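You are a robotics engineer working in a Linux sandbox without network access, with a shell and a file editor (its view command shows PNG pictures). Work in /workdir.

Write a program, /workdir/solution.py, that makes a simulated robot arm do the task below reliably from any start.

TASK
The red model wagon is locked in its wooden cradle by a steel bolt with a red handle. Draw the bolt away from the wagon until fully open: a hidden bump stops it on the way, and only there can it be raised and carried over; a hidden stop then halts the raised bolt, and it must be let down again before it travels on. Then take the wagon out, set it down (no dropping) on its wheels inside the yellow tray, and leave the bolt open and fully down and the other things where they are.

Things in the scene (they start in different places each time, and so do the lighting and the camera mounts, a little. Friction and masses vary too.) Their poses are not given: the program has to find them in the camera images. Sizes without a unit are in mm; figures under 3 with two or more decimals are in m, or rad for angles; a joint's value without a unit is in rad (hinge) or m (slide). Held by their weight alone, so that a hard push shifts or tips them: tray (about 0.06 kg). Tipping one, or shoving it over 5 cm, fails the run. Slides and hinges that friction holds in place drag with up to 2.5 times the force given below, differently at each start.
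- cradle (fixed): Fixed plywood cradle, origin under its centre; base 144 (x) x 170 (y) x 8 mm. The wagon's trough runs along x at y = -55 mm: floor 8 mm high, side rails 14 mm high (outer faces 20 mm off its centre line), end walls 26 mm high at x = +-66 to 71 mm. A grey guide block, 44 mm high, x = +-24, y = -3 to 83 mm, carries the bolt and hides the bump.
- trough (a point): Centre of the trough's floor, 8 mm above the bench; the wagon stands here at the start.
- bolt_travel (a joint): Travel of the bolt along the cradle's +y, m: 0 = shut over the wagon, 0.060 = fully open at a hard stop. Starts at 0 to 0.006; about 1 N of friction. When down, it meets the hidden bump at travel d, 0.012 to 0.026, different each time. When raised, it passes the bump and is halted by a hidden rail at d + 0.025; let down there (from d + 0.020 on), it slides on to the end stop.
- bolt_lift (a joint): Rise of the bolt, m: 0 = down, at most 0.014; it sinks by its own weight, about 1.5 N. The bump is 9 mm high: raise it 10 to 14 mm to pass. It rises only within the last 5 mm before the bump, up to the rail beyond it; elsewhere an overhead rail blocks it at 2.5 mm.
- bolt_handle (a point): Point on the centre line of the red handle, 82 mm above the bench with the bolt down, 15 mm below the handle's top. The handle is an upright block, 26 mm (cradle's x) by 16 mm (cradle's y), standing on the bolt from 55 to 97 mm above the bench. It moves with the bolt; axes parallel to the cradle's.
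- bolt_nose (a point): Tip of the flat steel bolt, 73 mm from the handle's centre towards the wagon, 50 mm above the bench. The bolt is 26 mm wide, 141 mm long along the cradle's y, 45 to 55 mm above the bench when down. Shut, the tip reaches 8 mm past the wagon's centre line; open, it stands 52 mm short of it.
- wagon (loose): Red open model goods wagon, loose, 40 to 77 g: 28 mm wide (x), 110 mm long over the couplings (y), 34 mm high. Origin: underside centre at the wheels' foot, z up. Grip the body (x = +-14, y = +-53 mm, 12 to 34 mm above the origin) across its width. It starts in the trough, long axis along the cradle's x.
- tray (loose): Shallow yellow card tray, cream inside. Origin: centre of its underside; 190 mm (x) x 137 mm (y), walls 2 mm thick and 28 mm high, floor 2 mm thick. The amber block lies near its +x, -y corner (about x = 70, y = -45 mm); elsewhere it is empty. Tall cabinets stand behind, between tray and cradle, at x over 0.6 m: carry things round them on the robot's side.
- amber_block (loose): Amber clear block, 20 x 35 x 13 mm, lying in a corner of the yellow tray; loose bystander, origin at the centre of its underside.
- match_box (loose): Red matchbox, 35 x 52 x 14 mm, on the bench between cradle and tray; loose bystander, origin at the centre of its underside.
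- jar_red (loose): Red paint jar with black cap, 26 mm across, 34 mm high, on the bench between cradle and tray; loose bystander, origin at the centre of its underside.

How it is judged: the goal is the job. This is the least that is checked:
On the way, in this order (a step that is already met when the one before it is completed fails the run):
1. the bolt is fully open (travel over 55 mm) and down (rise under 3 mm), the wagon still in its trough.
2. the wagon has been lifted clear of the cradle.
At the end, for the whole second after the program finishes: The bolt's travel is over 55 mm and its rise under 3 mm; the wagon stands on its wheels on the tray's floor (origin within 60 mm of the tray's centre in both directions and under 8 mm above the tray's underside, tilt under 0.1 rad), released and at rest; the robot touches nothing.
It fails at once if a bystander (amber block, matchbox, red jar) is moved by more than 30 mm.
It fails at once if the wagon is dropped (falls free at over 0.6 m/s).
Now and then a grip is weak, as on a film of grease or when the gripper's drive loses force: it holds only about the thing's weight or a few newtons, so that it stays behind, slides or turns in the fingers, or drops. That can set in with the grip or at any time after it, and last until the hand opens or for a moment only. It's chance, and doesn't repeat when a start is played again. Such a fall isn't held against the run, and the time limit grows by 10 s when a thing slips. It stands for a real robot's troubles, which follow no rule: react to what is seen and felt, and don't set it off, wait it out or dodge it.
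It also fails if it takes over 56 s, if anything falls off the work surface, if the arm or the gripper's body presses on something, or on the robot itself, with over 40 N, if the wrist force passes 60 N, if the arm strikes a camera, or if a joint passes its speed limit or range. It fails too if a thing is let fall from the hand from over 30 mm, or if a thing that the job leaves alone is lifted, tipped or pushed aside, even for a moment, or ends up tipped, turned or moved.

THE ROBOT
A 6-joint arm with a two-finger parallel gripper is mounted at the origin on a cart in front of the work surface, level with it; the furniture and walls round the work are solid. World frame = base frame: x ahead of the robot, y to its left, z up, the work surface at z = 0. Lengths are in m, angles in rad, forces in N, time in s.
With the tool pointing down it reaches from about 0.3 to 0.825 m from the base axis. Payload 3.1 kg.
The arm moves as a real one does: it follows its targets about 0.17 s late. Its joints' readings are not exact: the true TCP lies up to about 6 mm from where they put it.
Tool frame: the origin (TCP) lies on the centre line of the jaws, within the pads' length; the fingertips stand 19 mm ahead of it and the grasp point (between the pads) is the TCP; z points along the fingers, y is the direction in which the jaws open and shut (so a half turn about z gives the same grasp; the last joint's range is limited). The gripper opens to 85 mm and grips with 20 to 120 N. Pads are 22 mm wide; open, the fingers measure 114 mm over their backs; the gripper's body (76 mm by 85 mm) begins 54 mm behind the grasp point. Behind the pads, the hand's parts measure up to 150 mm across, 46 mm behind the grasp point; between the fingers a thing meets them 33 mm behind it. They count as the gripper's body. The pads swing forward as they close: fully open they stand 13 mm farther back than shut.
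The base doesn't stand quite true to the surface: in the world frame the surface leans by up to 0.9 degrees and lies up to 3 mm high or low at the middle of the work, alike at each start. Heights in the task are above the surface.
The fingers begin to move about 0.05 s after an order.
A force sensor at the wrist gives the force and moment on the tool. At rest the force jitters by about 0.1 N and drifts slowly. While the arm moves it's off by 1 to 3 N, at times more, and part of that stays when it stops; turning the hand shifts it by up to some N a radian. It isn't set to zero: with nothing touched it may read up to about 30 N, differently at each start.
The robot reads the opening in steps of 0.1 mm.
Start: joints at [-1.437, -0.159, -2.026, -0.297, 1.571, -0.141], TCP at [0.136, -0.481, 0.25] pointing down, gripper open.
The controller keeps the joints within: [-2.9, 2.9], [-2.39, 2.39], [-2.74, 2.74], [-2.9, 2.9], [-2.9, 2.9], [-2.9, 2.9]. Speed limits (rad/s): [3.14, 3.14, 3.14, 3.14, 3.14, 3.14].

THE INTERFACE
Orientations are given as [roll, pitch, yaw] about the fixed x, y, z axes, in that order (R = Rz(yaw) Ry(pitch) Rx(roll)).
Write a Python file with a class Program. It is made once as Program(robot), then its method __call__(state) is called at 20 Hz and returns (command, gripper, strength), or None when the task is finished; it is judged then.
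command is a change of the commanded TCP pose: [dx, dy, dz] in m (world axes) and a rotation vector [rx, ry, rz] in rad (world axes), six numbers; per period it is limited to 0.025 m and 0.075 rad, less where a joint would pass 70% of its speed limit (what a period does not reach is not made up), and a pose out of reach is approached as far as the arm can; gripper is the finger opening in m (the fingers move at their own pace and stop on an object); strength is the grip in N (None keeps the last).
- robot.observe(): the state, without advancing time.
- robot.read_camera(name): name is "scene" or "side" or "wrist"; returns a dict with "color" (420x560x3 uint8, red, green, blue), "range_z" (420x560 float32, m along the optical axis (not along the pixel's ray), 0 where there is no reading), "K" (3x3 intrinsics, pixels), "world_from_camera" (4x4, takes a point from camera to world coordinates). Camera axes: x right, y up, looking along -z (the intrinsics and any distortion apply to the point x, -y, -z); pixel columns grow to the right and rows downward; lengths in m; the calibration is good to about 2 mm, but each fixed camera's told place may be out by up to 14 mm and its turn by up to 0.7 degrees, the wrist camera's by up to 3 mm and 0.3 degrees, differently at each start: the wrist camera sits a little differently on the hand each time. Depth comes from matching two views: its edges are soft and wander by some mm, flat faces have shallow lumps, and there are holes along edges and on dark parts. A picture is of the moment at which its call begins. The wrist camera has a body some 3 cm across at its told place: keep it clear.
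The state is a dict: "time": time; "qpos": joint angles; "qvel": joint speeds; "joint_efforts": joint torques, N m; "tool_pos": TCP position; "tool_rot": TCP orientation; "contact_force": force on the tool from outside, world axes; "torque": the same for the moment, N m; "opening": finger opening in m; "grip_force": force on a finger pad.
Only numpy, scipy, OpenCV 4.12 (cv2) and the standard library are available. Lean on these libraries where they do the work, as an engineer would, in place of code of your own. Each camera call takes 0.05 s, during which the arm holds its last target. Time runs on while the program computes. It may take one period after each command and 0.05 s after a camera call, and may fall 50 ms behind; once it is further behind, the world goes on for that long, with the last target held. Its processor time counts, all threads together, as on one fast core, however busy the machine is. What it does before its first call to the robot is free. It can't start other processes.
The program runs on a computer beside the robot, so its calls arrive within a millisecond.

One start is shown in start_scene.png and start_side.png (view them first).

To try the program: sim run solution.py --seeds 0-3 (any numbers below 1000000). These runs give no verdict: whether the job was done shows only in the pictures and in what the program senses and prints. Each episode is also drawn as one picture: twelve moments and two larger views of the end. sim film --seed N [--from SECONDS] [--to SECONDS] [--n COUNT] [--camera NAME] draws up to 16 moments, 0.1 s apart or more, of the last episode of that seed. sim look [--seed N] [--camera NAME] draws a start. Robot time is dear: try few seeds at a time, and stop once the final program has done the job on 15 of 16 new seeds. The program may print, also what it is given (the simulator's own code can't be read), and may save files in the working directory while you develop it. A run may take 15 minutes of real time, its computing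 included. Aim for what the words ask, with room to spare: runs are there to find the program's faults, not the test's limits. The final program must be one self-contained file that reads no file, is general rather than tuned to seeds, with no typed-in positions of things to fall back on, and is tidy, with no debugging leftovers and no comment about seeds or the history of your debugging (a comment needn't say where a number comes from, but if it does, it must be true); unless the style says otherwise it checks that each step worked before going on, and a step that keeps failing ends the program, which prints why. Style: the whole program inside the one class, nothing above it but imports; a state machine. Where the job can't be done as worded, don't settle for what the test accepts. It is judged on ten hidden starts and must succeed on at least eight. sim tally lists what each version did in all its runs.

View /workdir/start_scene.png

View /workdir/start_side.png

```bash
cd /workdir; ls -la; sim --help; sim run --help; sim look --help; sim film --help; python3 -c "import numpy, scipy, cv2, sys; print(sys.version, numpy.__version__, scipy.__version__)"; nproc
```

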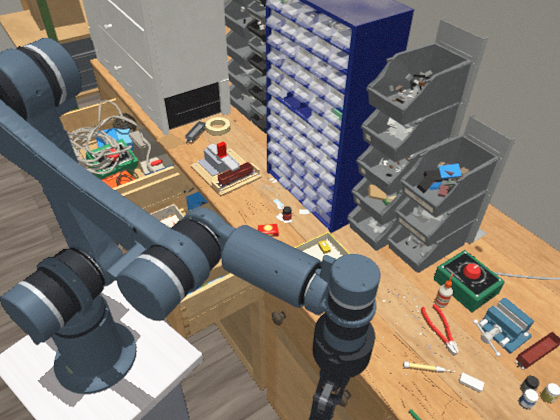

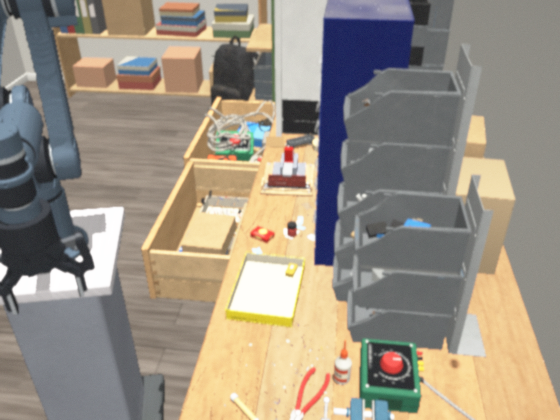

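```text
total 776
drwxr-xr-x  3 agent agent   4096 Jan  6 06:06 .
drwxr-xr-x 23 root  root    4096 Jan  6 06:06 ..
drwxr-xr-x  2 agent agent   4096 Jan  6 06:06 pics
-rw-r--r--  1 agent agent 445723 Jan  1  1970 start_scene.png
-rw-r--r--  1 agent agent 331931 Jan  1  1970 start_side.png
usage: sim [-h] {run,look,film,tally} ...

positional arguments:
  {run,look,film,tally}

options:
  -h, --help            show this help message and exit
usage: sim run [-h] [--seeds SEEDS] [--film] program

positional arguments:
  program

options:
  -h, --help     show this help message and exit
  --seeds SEEDS
  --film
usage: sim look [-h] [--seed SEED] [--camera CAMERA]

options:
  -h, --help       show this help message and exit
  --seed SEED
  --camera CAMERA
usage: sim film [-h] [--seed SEED] [--from START] [--to STOP] [--n N]
                [--camera CAMERA]

options:
  -h, --help       show this help message and exit
  --seed SEED
  --from START
  --to STOP
  --n N
  --camera CAMERA
3.13.15 (main, Aug  5 2026, 12:25:43) [GCC 15.3.0] 2.3.5 1.16.1
4
```

```bash
cd /workdir; cat > cap.py <<'E'
import numpy as np, time
class Program:
    def __init__(s, robot):
        s.r=robot
    def __call__(s, st):
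        print(st)
        d={}
        for n in ('scene','side','wrist'):
            c=s.r.read_camera(n)
            print(n,c['K'],c['world_from_camera'], c.keys())
            for k,v in c.items(): d[n+'_'+k]=v
        import os
        i=0
        while os.path.exists(f'data/start{i}.npz'): i+=1
        np.savez(f'data/start{i}.npz',**d)
        return None
E
mkdir -p data; time sim run cap.py --seeds 0-0; ls data pics; sim look --seed 1 --camera wrist; sim tally
```

```text
seed 0: ran (1.45 s)
  peaks (forces smoothed over 0.04 s; joint_speed as a share of its limit): {'wrist_N': 1.25, 'joint_speed': 0.01}
  printed:
    {'time': 0.0, 'qpos': array([-1.44022904, -0.15329206, -2.03276528, -0.2893066 ,  1.57199568,
           -0.14103472]), 'qvel': array([ 0.00132813,  0.02307668, -0.02731336,  0.0161717 , -0.00118115,
            0.00022807]), 'joint_efforts': array([ 8.75699225e-02, -1.41341119e+01,  1.81979271e+01, -4.45573867e+00,
            5.81518486e-03,  3.69763295e-03]), 'tool_pos': array([ 0.13391972, -0.47799822,  0.24256563]), 'tool_rot': array([-3.13768205,  0.01900936, -1.29916878]), 'contact_force': array([  5.99360605,  11.60705249, -19.44738387]), 'torque': array([ 0.38499894, -0.01563389,  0.11009862]), 'grip_force': 0.0, 'opening': 0.08536500000000001}
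    scene [[494.97297946   0.         284.12671528]
     [  0.         494.97297946 205.24001116]
     [  0.           0.           1.        ]] [[ 0.63530784  0.53570907 -0.55623713 -0.16057542]
     [-0.77178189  0.4151204  -0.48169262 -0.64815219]
     [-0.02714172  0.73531684  0.6771798   0.92864017]
     [ 0.          0.          0.          1.        ]] dict_keys(['color', 'range_z', 'K', 'world_from_camera'])
    side [[549.53874817   0.         275.45801218]
     [  0.         549.53874817 211.09216094]
     [  0.           0.           1.        ]] [[ 0.98873184  0.10496097 -0.10673583  0.40305154]
     [-0.14735968  0.55690819 -0.81739733 -1.10481096]
     [-0.02635275  0.82391533  0.56609988  0.8161894 ]
     [ 0.          0.          0.          1.        ]] dict_keys(['color', 'range_z', 'K', 'world_from_camera'])
    wrist [[338.14254131   0.         272.5222987 ]
     [  0.         338.14254131 203.2908334 ]
     [  0.           0.           1.        ]] [[-0.96350533  0.25347573  0.08606701  0.16712649]
     [-0.26766624 -0.90806271 -0.32214421 -0.55439016]
     [-0.0035015  -0.3334249   0.94277016  0.36436973]
     [ 0.          0.          0.          1.        ]] dict_keys(['color', 'range_z', 'K', 'world_from_camera'])
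1 run
data:
start0.npz

pics:
picture: /workdir/pics/look_1.png
version 1, cap.py: 1 runs, on seeds 0; peak wrist force 1 N, highest fall 0 mm, largest shift of a thing to be left alone 0 mm
The program as it stands hasn't run.

real	0m19.952s
user	0m0.057s
sys	0m0.018s
```

```bash
cd /workdir; sim run cap.py --seeds 1-3 | grep -v '^   '; cat > v.py <<'E'
import numpy as np, cv2
def cloud(d,n):
    z=d[n+'_range_z'];K=d[n+'_K'];T=d[n+'_world_from_camera']
    v,u=np.mgrid[:420,:560]
    p=np.stack([(u-K[0,2])/K[0,0]*z,-(v-K[1,2])/K[1,1]*z,-z],-1)
    return p@T[:3,:3].T+T[:3,3], z>0
def top(P,C,x0=0.2,x1=0.9,y0=-0.6,y1=0.6,res=0.0015,zmax=1,r=1):
    im=np.zeros((int((x1-x0)/res),int((y1-y0)/res),3),np.uint8); h=np.full(im.shape[:2],-1.)
    m=P[:,2]<zmax;P=P[m];C=C[m]
    o=np.argsort(P[:,2]);P=P[o];C=C[o]
    i=((x1-P[:,0])/res).astype(int);j=((y1-P[:,1])/res).astype(int)
    m=(i>=0)&(i<im.shape[0]-r)&(j>=0)&(j<im.shape[1]-r)
    for a in range(r+1):
      for b in range(r+1):
        im[i[m]+a,j[m]+b]=C[m];h[i[m]+a,j[m]+b]=P[m,2]
    return im,h
if __name__=='__main__':
    rows=[];r2=[]
    for i in range(4):
        d=np.load(f'data/start{i}.npz')
        rows.append(np.hstack([d[n+'_color'] for n in('scene','side','wrist')]))
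        Ps=[];Cs=[]
        for n in('scene','side'):
            P,m=cloud(d,n);Ps.append(P[m]);Cs.append(d[n+'_color'][m])
        r2.append(top(np.vstack(Ps),np.vstack(Cs))[0])
    cv2.imwrite('a.png',np.vstack(rows)[...,::-1])
    cv2.imwrite('b.png',np.vstack([np.hstack(r2[:2]),np.hstack(r2[2:])])[...,::-1])
E
python3 v.py
```

View /workdir/a.png

View /workdir/b.png

```text
seed 1: ran (1.45 s)
  peaks (forces smoothed over 0.04 s; joint_speed as a share of its limit): {'wrist_N': 1.25, 'joint_speed': 0.01}
  printed:
seed 2: ran (1.45 s)
  peaks (forces smoothed over 0.04 s; joint_speed as a share of its limit): {'wrist_N': 1.25, 'joint_speed': 0.01}
  printed:
seed 3: ran (1.45 s)
  peaks (forces smoothed over 0.04 s; joint_speed as a share of its limit): {'wrist_N': 1.25, 'joint_speed': 0.01}
  printed:
3 run
```

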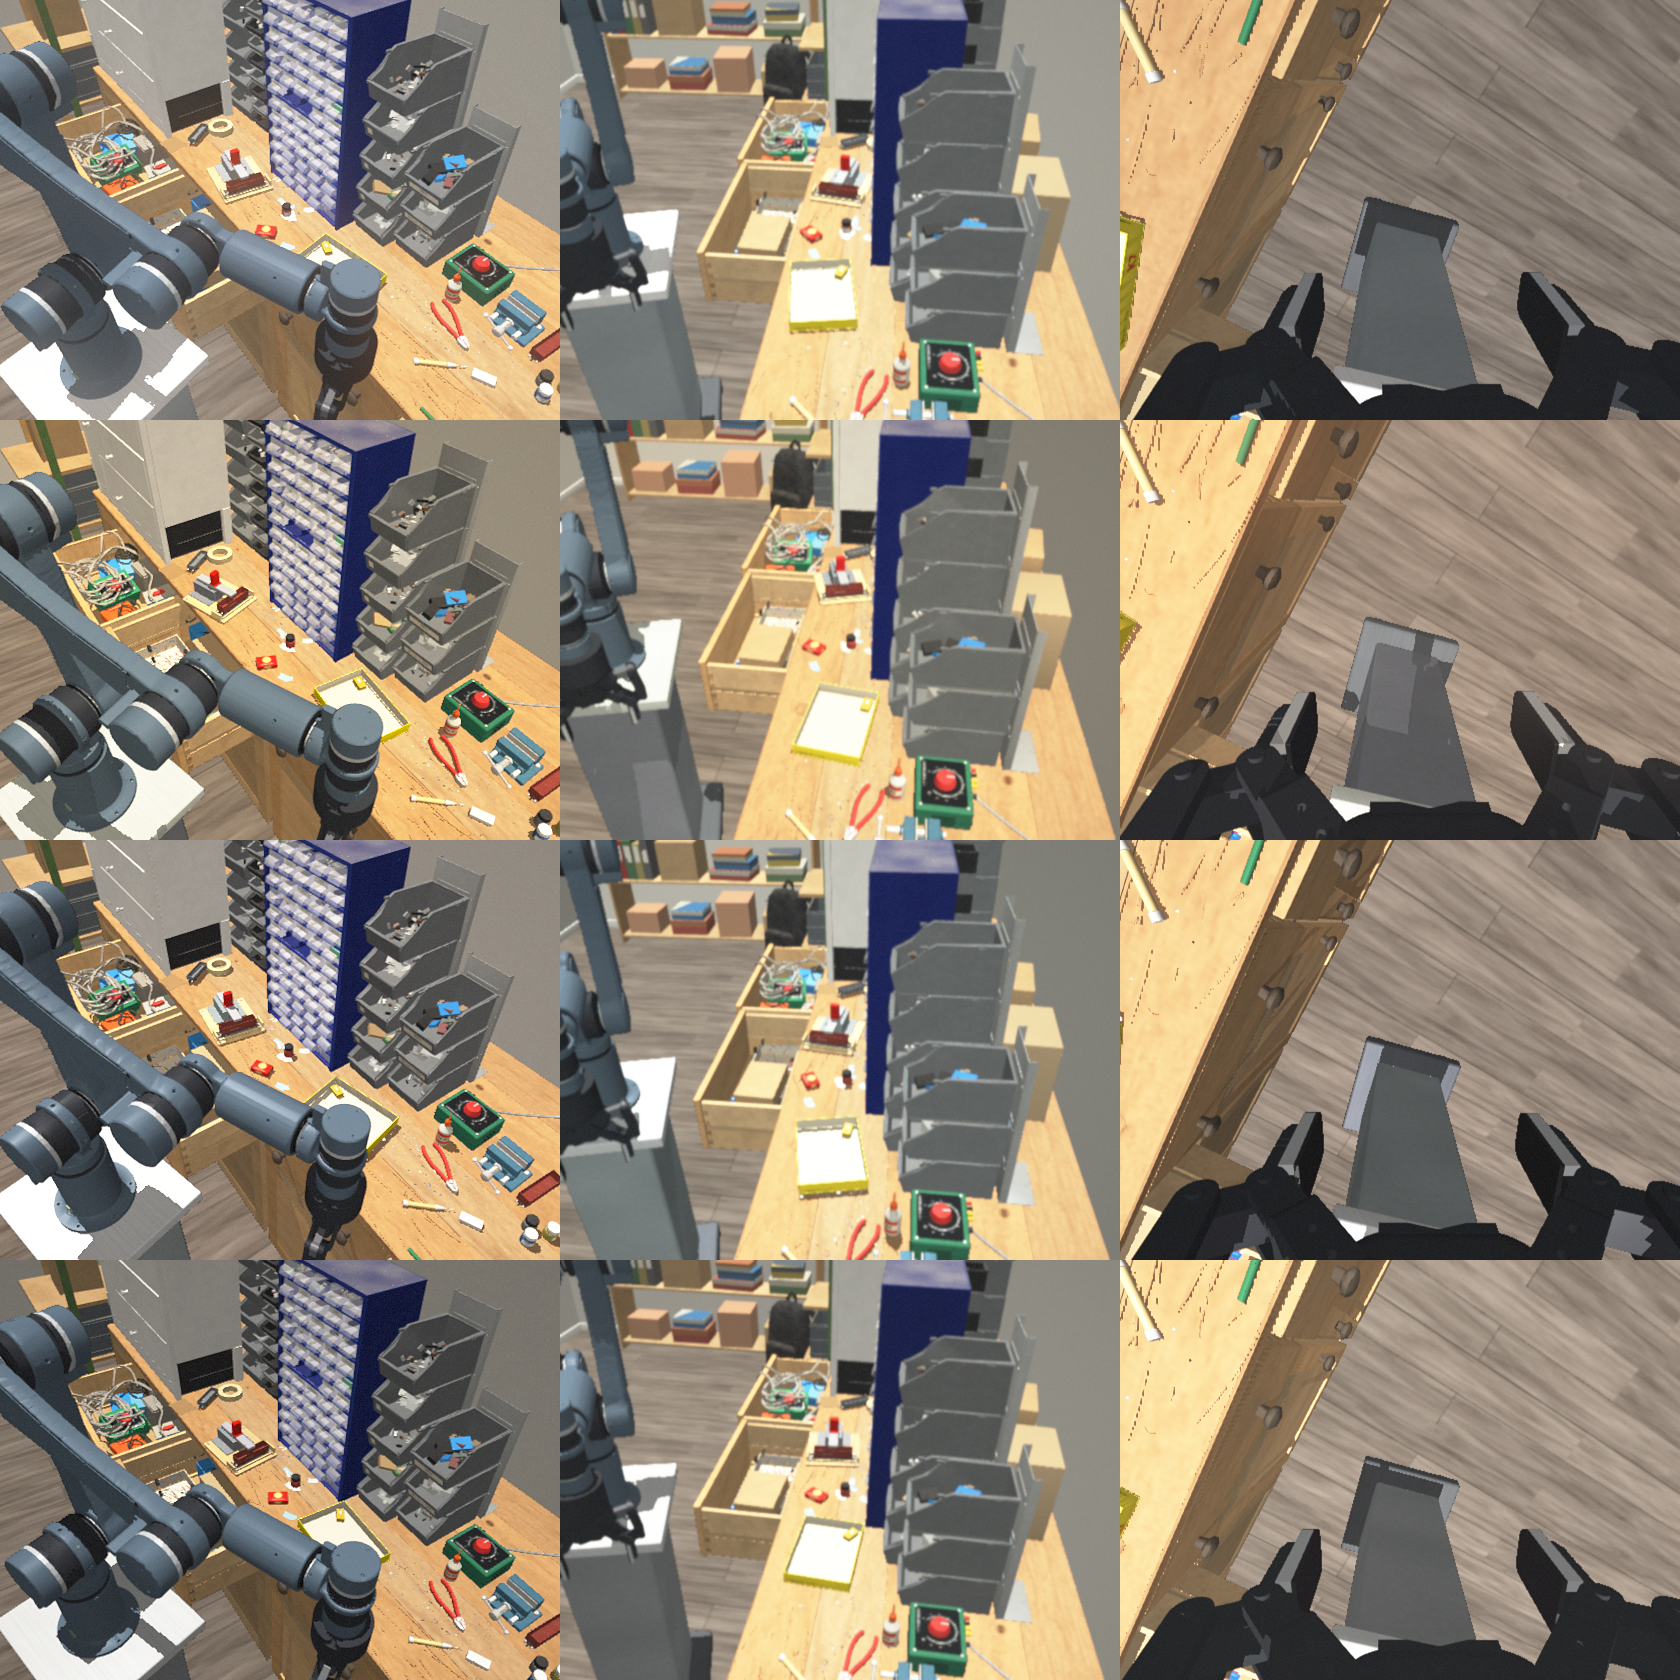

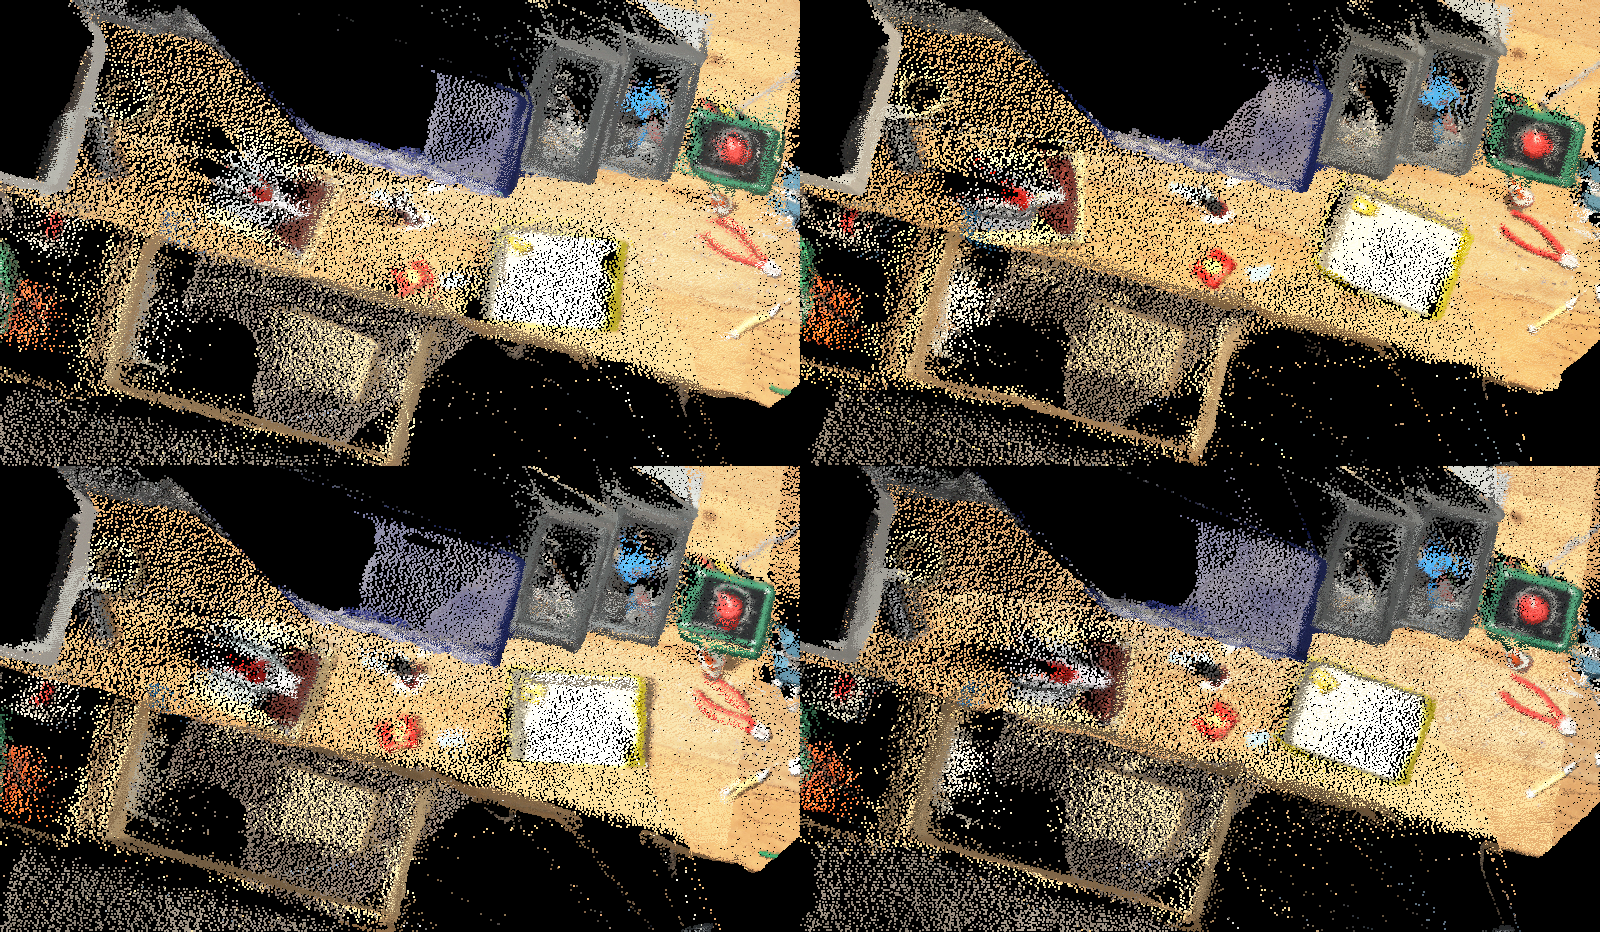

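```bash
cd /workdir; cat > m.py <<'E'
from v import *
np.set_printoptions(precision=3,suppress=True,linewidth=200)
for i in range(4):
    d=np.load(f'data/start{i}.npz')
    for n in('scene','side'):
        P,m=cloud(d,n);C=d[n+'_color'];H=cv2.cvtColor(C,cv2.COLOR_RGB2HSV)
        if n=='scene':
          o=[]
          for y in np.arange(-0.4,0.6,0.05):
            k=m&(abs(P[...,1]-y)<.025)&(P[...,2]>.12)&(P[...,2]<.4)&(P[...,0]>.55)
            o.append(np.percentile(P[k][:,0],3) if k.sum()>20 else np.nan)
          print(np.array(o))
        red=m&((H[...,0]<8)|(H[...,0]>170))&(H[...,1]>140)&(P[...,2]>.06)&(P[...,2]<.12)
        N,L,S,_=cv2.connectedComponentsWithStats(red.astype(np.uint8))
        for j in range(1,N):
            if S[j,4]>8: print(i,n,'red',S[j,4],np.median(P[L==j],0),np.median(H[L==j],0))
        ye=m&(H[...,0]>23)&(H[...,0]<35)&(H[...,1]>140)&(P[...,2]>-.02)&(P[...,2]<.05)
        N,L,S,_=cv2.connectedComponentsWithStats(ye.astype(np.uint8))
        for j in range(1,N):
            if S[j,4]>20: print(i,n,'yel',S[j,4],np.median(P[L==j],0),np.median(H[L==j],0))
ims=[]
for i in range(4):
    d=np.load(f'data/start{i}.npz')
    ims.append(np.vstack([cv2.resize(d['scene_color'][120:220,185:285],None,fx=4,fy=4,interpolation=cv2.INTER_CUBIC),cv2.resize(d['side_color'][120:220,230:330],None,fx=4,fy=4,interpolation=cv2.INTER_CUBIC),cv2.resize(d['side_color'][235:355,210:330],(400,400),interpolation=cv2.INTER_CUBIC)]))
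cv2.imwrite('a.png',np.hstack(ims)[...,::-1])
E
python3 m.py
```

View /workdir/a.png

```text
[0.639 0.646 0.636 0.632 0.646 0.61  0.616 0.631 0.645 0.661 0.677 0.691   nan 0.801 0.837 0.851 0.853 0.737 0.62  0.618]
0 scene red 64 [0.612 0.2   0.075] [  4. 176. 163.]
0 scene red 152 [ 0.669 -0.51   0.065] [  2.  180.  247.5]
0 scene yel 53 [ 0.534 -0.181  0.016] [ 27. 166. 253.]
0 side red 35 [0.604 0.213 0.067] [  1. 200. 163.]
0 side yel 22 [ 0.533 -0.177  0.002] [ 26.  151.5 244. ]
0 side yel 582 [ 0.472 -0.328  0.005] [ 26. 194. 191.]
[0.652 0.654 0.65  0.634 0.651 0.617 0.62  0.635 0.647 0.662 0.678 0.69    nan 0.795 0.831 0.851 0.852 0.755 0.618 0.614]
1 scene red 71 [0.597 0.268 0.073] [  2. 230. 184.]
1 scene red 143 [ 0.682 -0.498  0.064] [  2. 189. 252.]
1 scene yel 61 [ 0.589 -0.248  0.012] [ 27. 189. 254.]
1 scene yel 75 [ 0.491 -0.193  0.011] [ 25. 255. 163.]
1 scene yel 153 [ 0.527 -0.392  0.01 ] [ 25. 255. 215.]
1 side red 23 [0.608 0.269 0.065] [  1. 205. 221.]
1 side yel 40 [ 0.588 -0.256 -0.002] [ 27. 149. 253.]
1 side yel 34 [ 0.588 -0.308 -0.002] [ 26. 166. 230.]
1 side yel 602 [ 0.49  -0.382  0.003] [ 26. 197. 226.]
1 side yel 27 [ 0.743 -0.499  0.021] [ 27. 161. 252.]
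[0.654 0.643 0.657 0.629 0.641 0.605 0.607 0.624 0.639 0.653 0.664 0.674   nan 0.762 0.813 0.841 0.845 0.763 0.616 0.605]
2 scene red 79 [0.584 0.217 0.072] [  1. 222. 135.]
2 scene red 63 [ 0.673 -0.491  0.062] [  2. 184. 250.]
2 scene yel 58 [ 0.555 -0.198  0.009] [ 26. 182. 252.]
2 scene yel 152 [ 0.523 -0.359  0.008] [ 26. 255. 150.]
2 side red 49 [0.603 0.212 0.075] [  1. 200. 156.]
2 side red 279 [ 0.686 -0.5    0.069] [  1. 162. 248.]
2 side yel 613 [ 0.515 -0.362  0.014] [ 26. 196. 202.]
2 side yel 36 [ 0.749 -0.486  0.036] [ 26. 161. 243.]
[0.657 0.657 0.662 0.639 0.65  0.615 0.617 0.633 0.648 0.662 0.672 0.681   nan 0.789 0.821 0.852 0.852 0.784 0.625 0.609]
3 scene red 34 [0.584 0.204 0.066] [  2.  228.  111.5]
3 scene red 97 [ 0.678 -0.498  0.063] [  1. 188. 238.]
3 scene yel 51 [ 0.581 -0.179 -0.002] [ 25. 187. 242.]
3 scene yel 59 [ 0.477 -0.137  0.002] [ 26. 255. 141.]
3 scene yel 37 [ 0.542 -0.345  0.012] [ 26. 249. 145.]
3 side red 28 [0.588 0.204 0.065] [  1. 200. 156.]
3 side red 85 [ 0.681 -0.509  0.062] [  2. 162. 252.]
3 side yel 23 [ 0.574 -0.198  0.004] [ 26. 152. 248.]
3 side yel 519 [ 0.489 -0.331  0.007] [ 26. 196. 178.]
3 side yel 21 [ 0.748 -0.492  0.021] [ 26. 158. 246.]
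```

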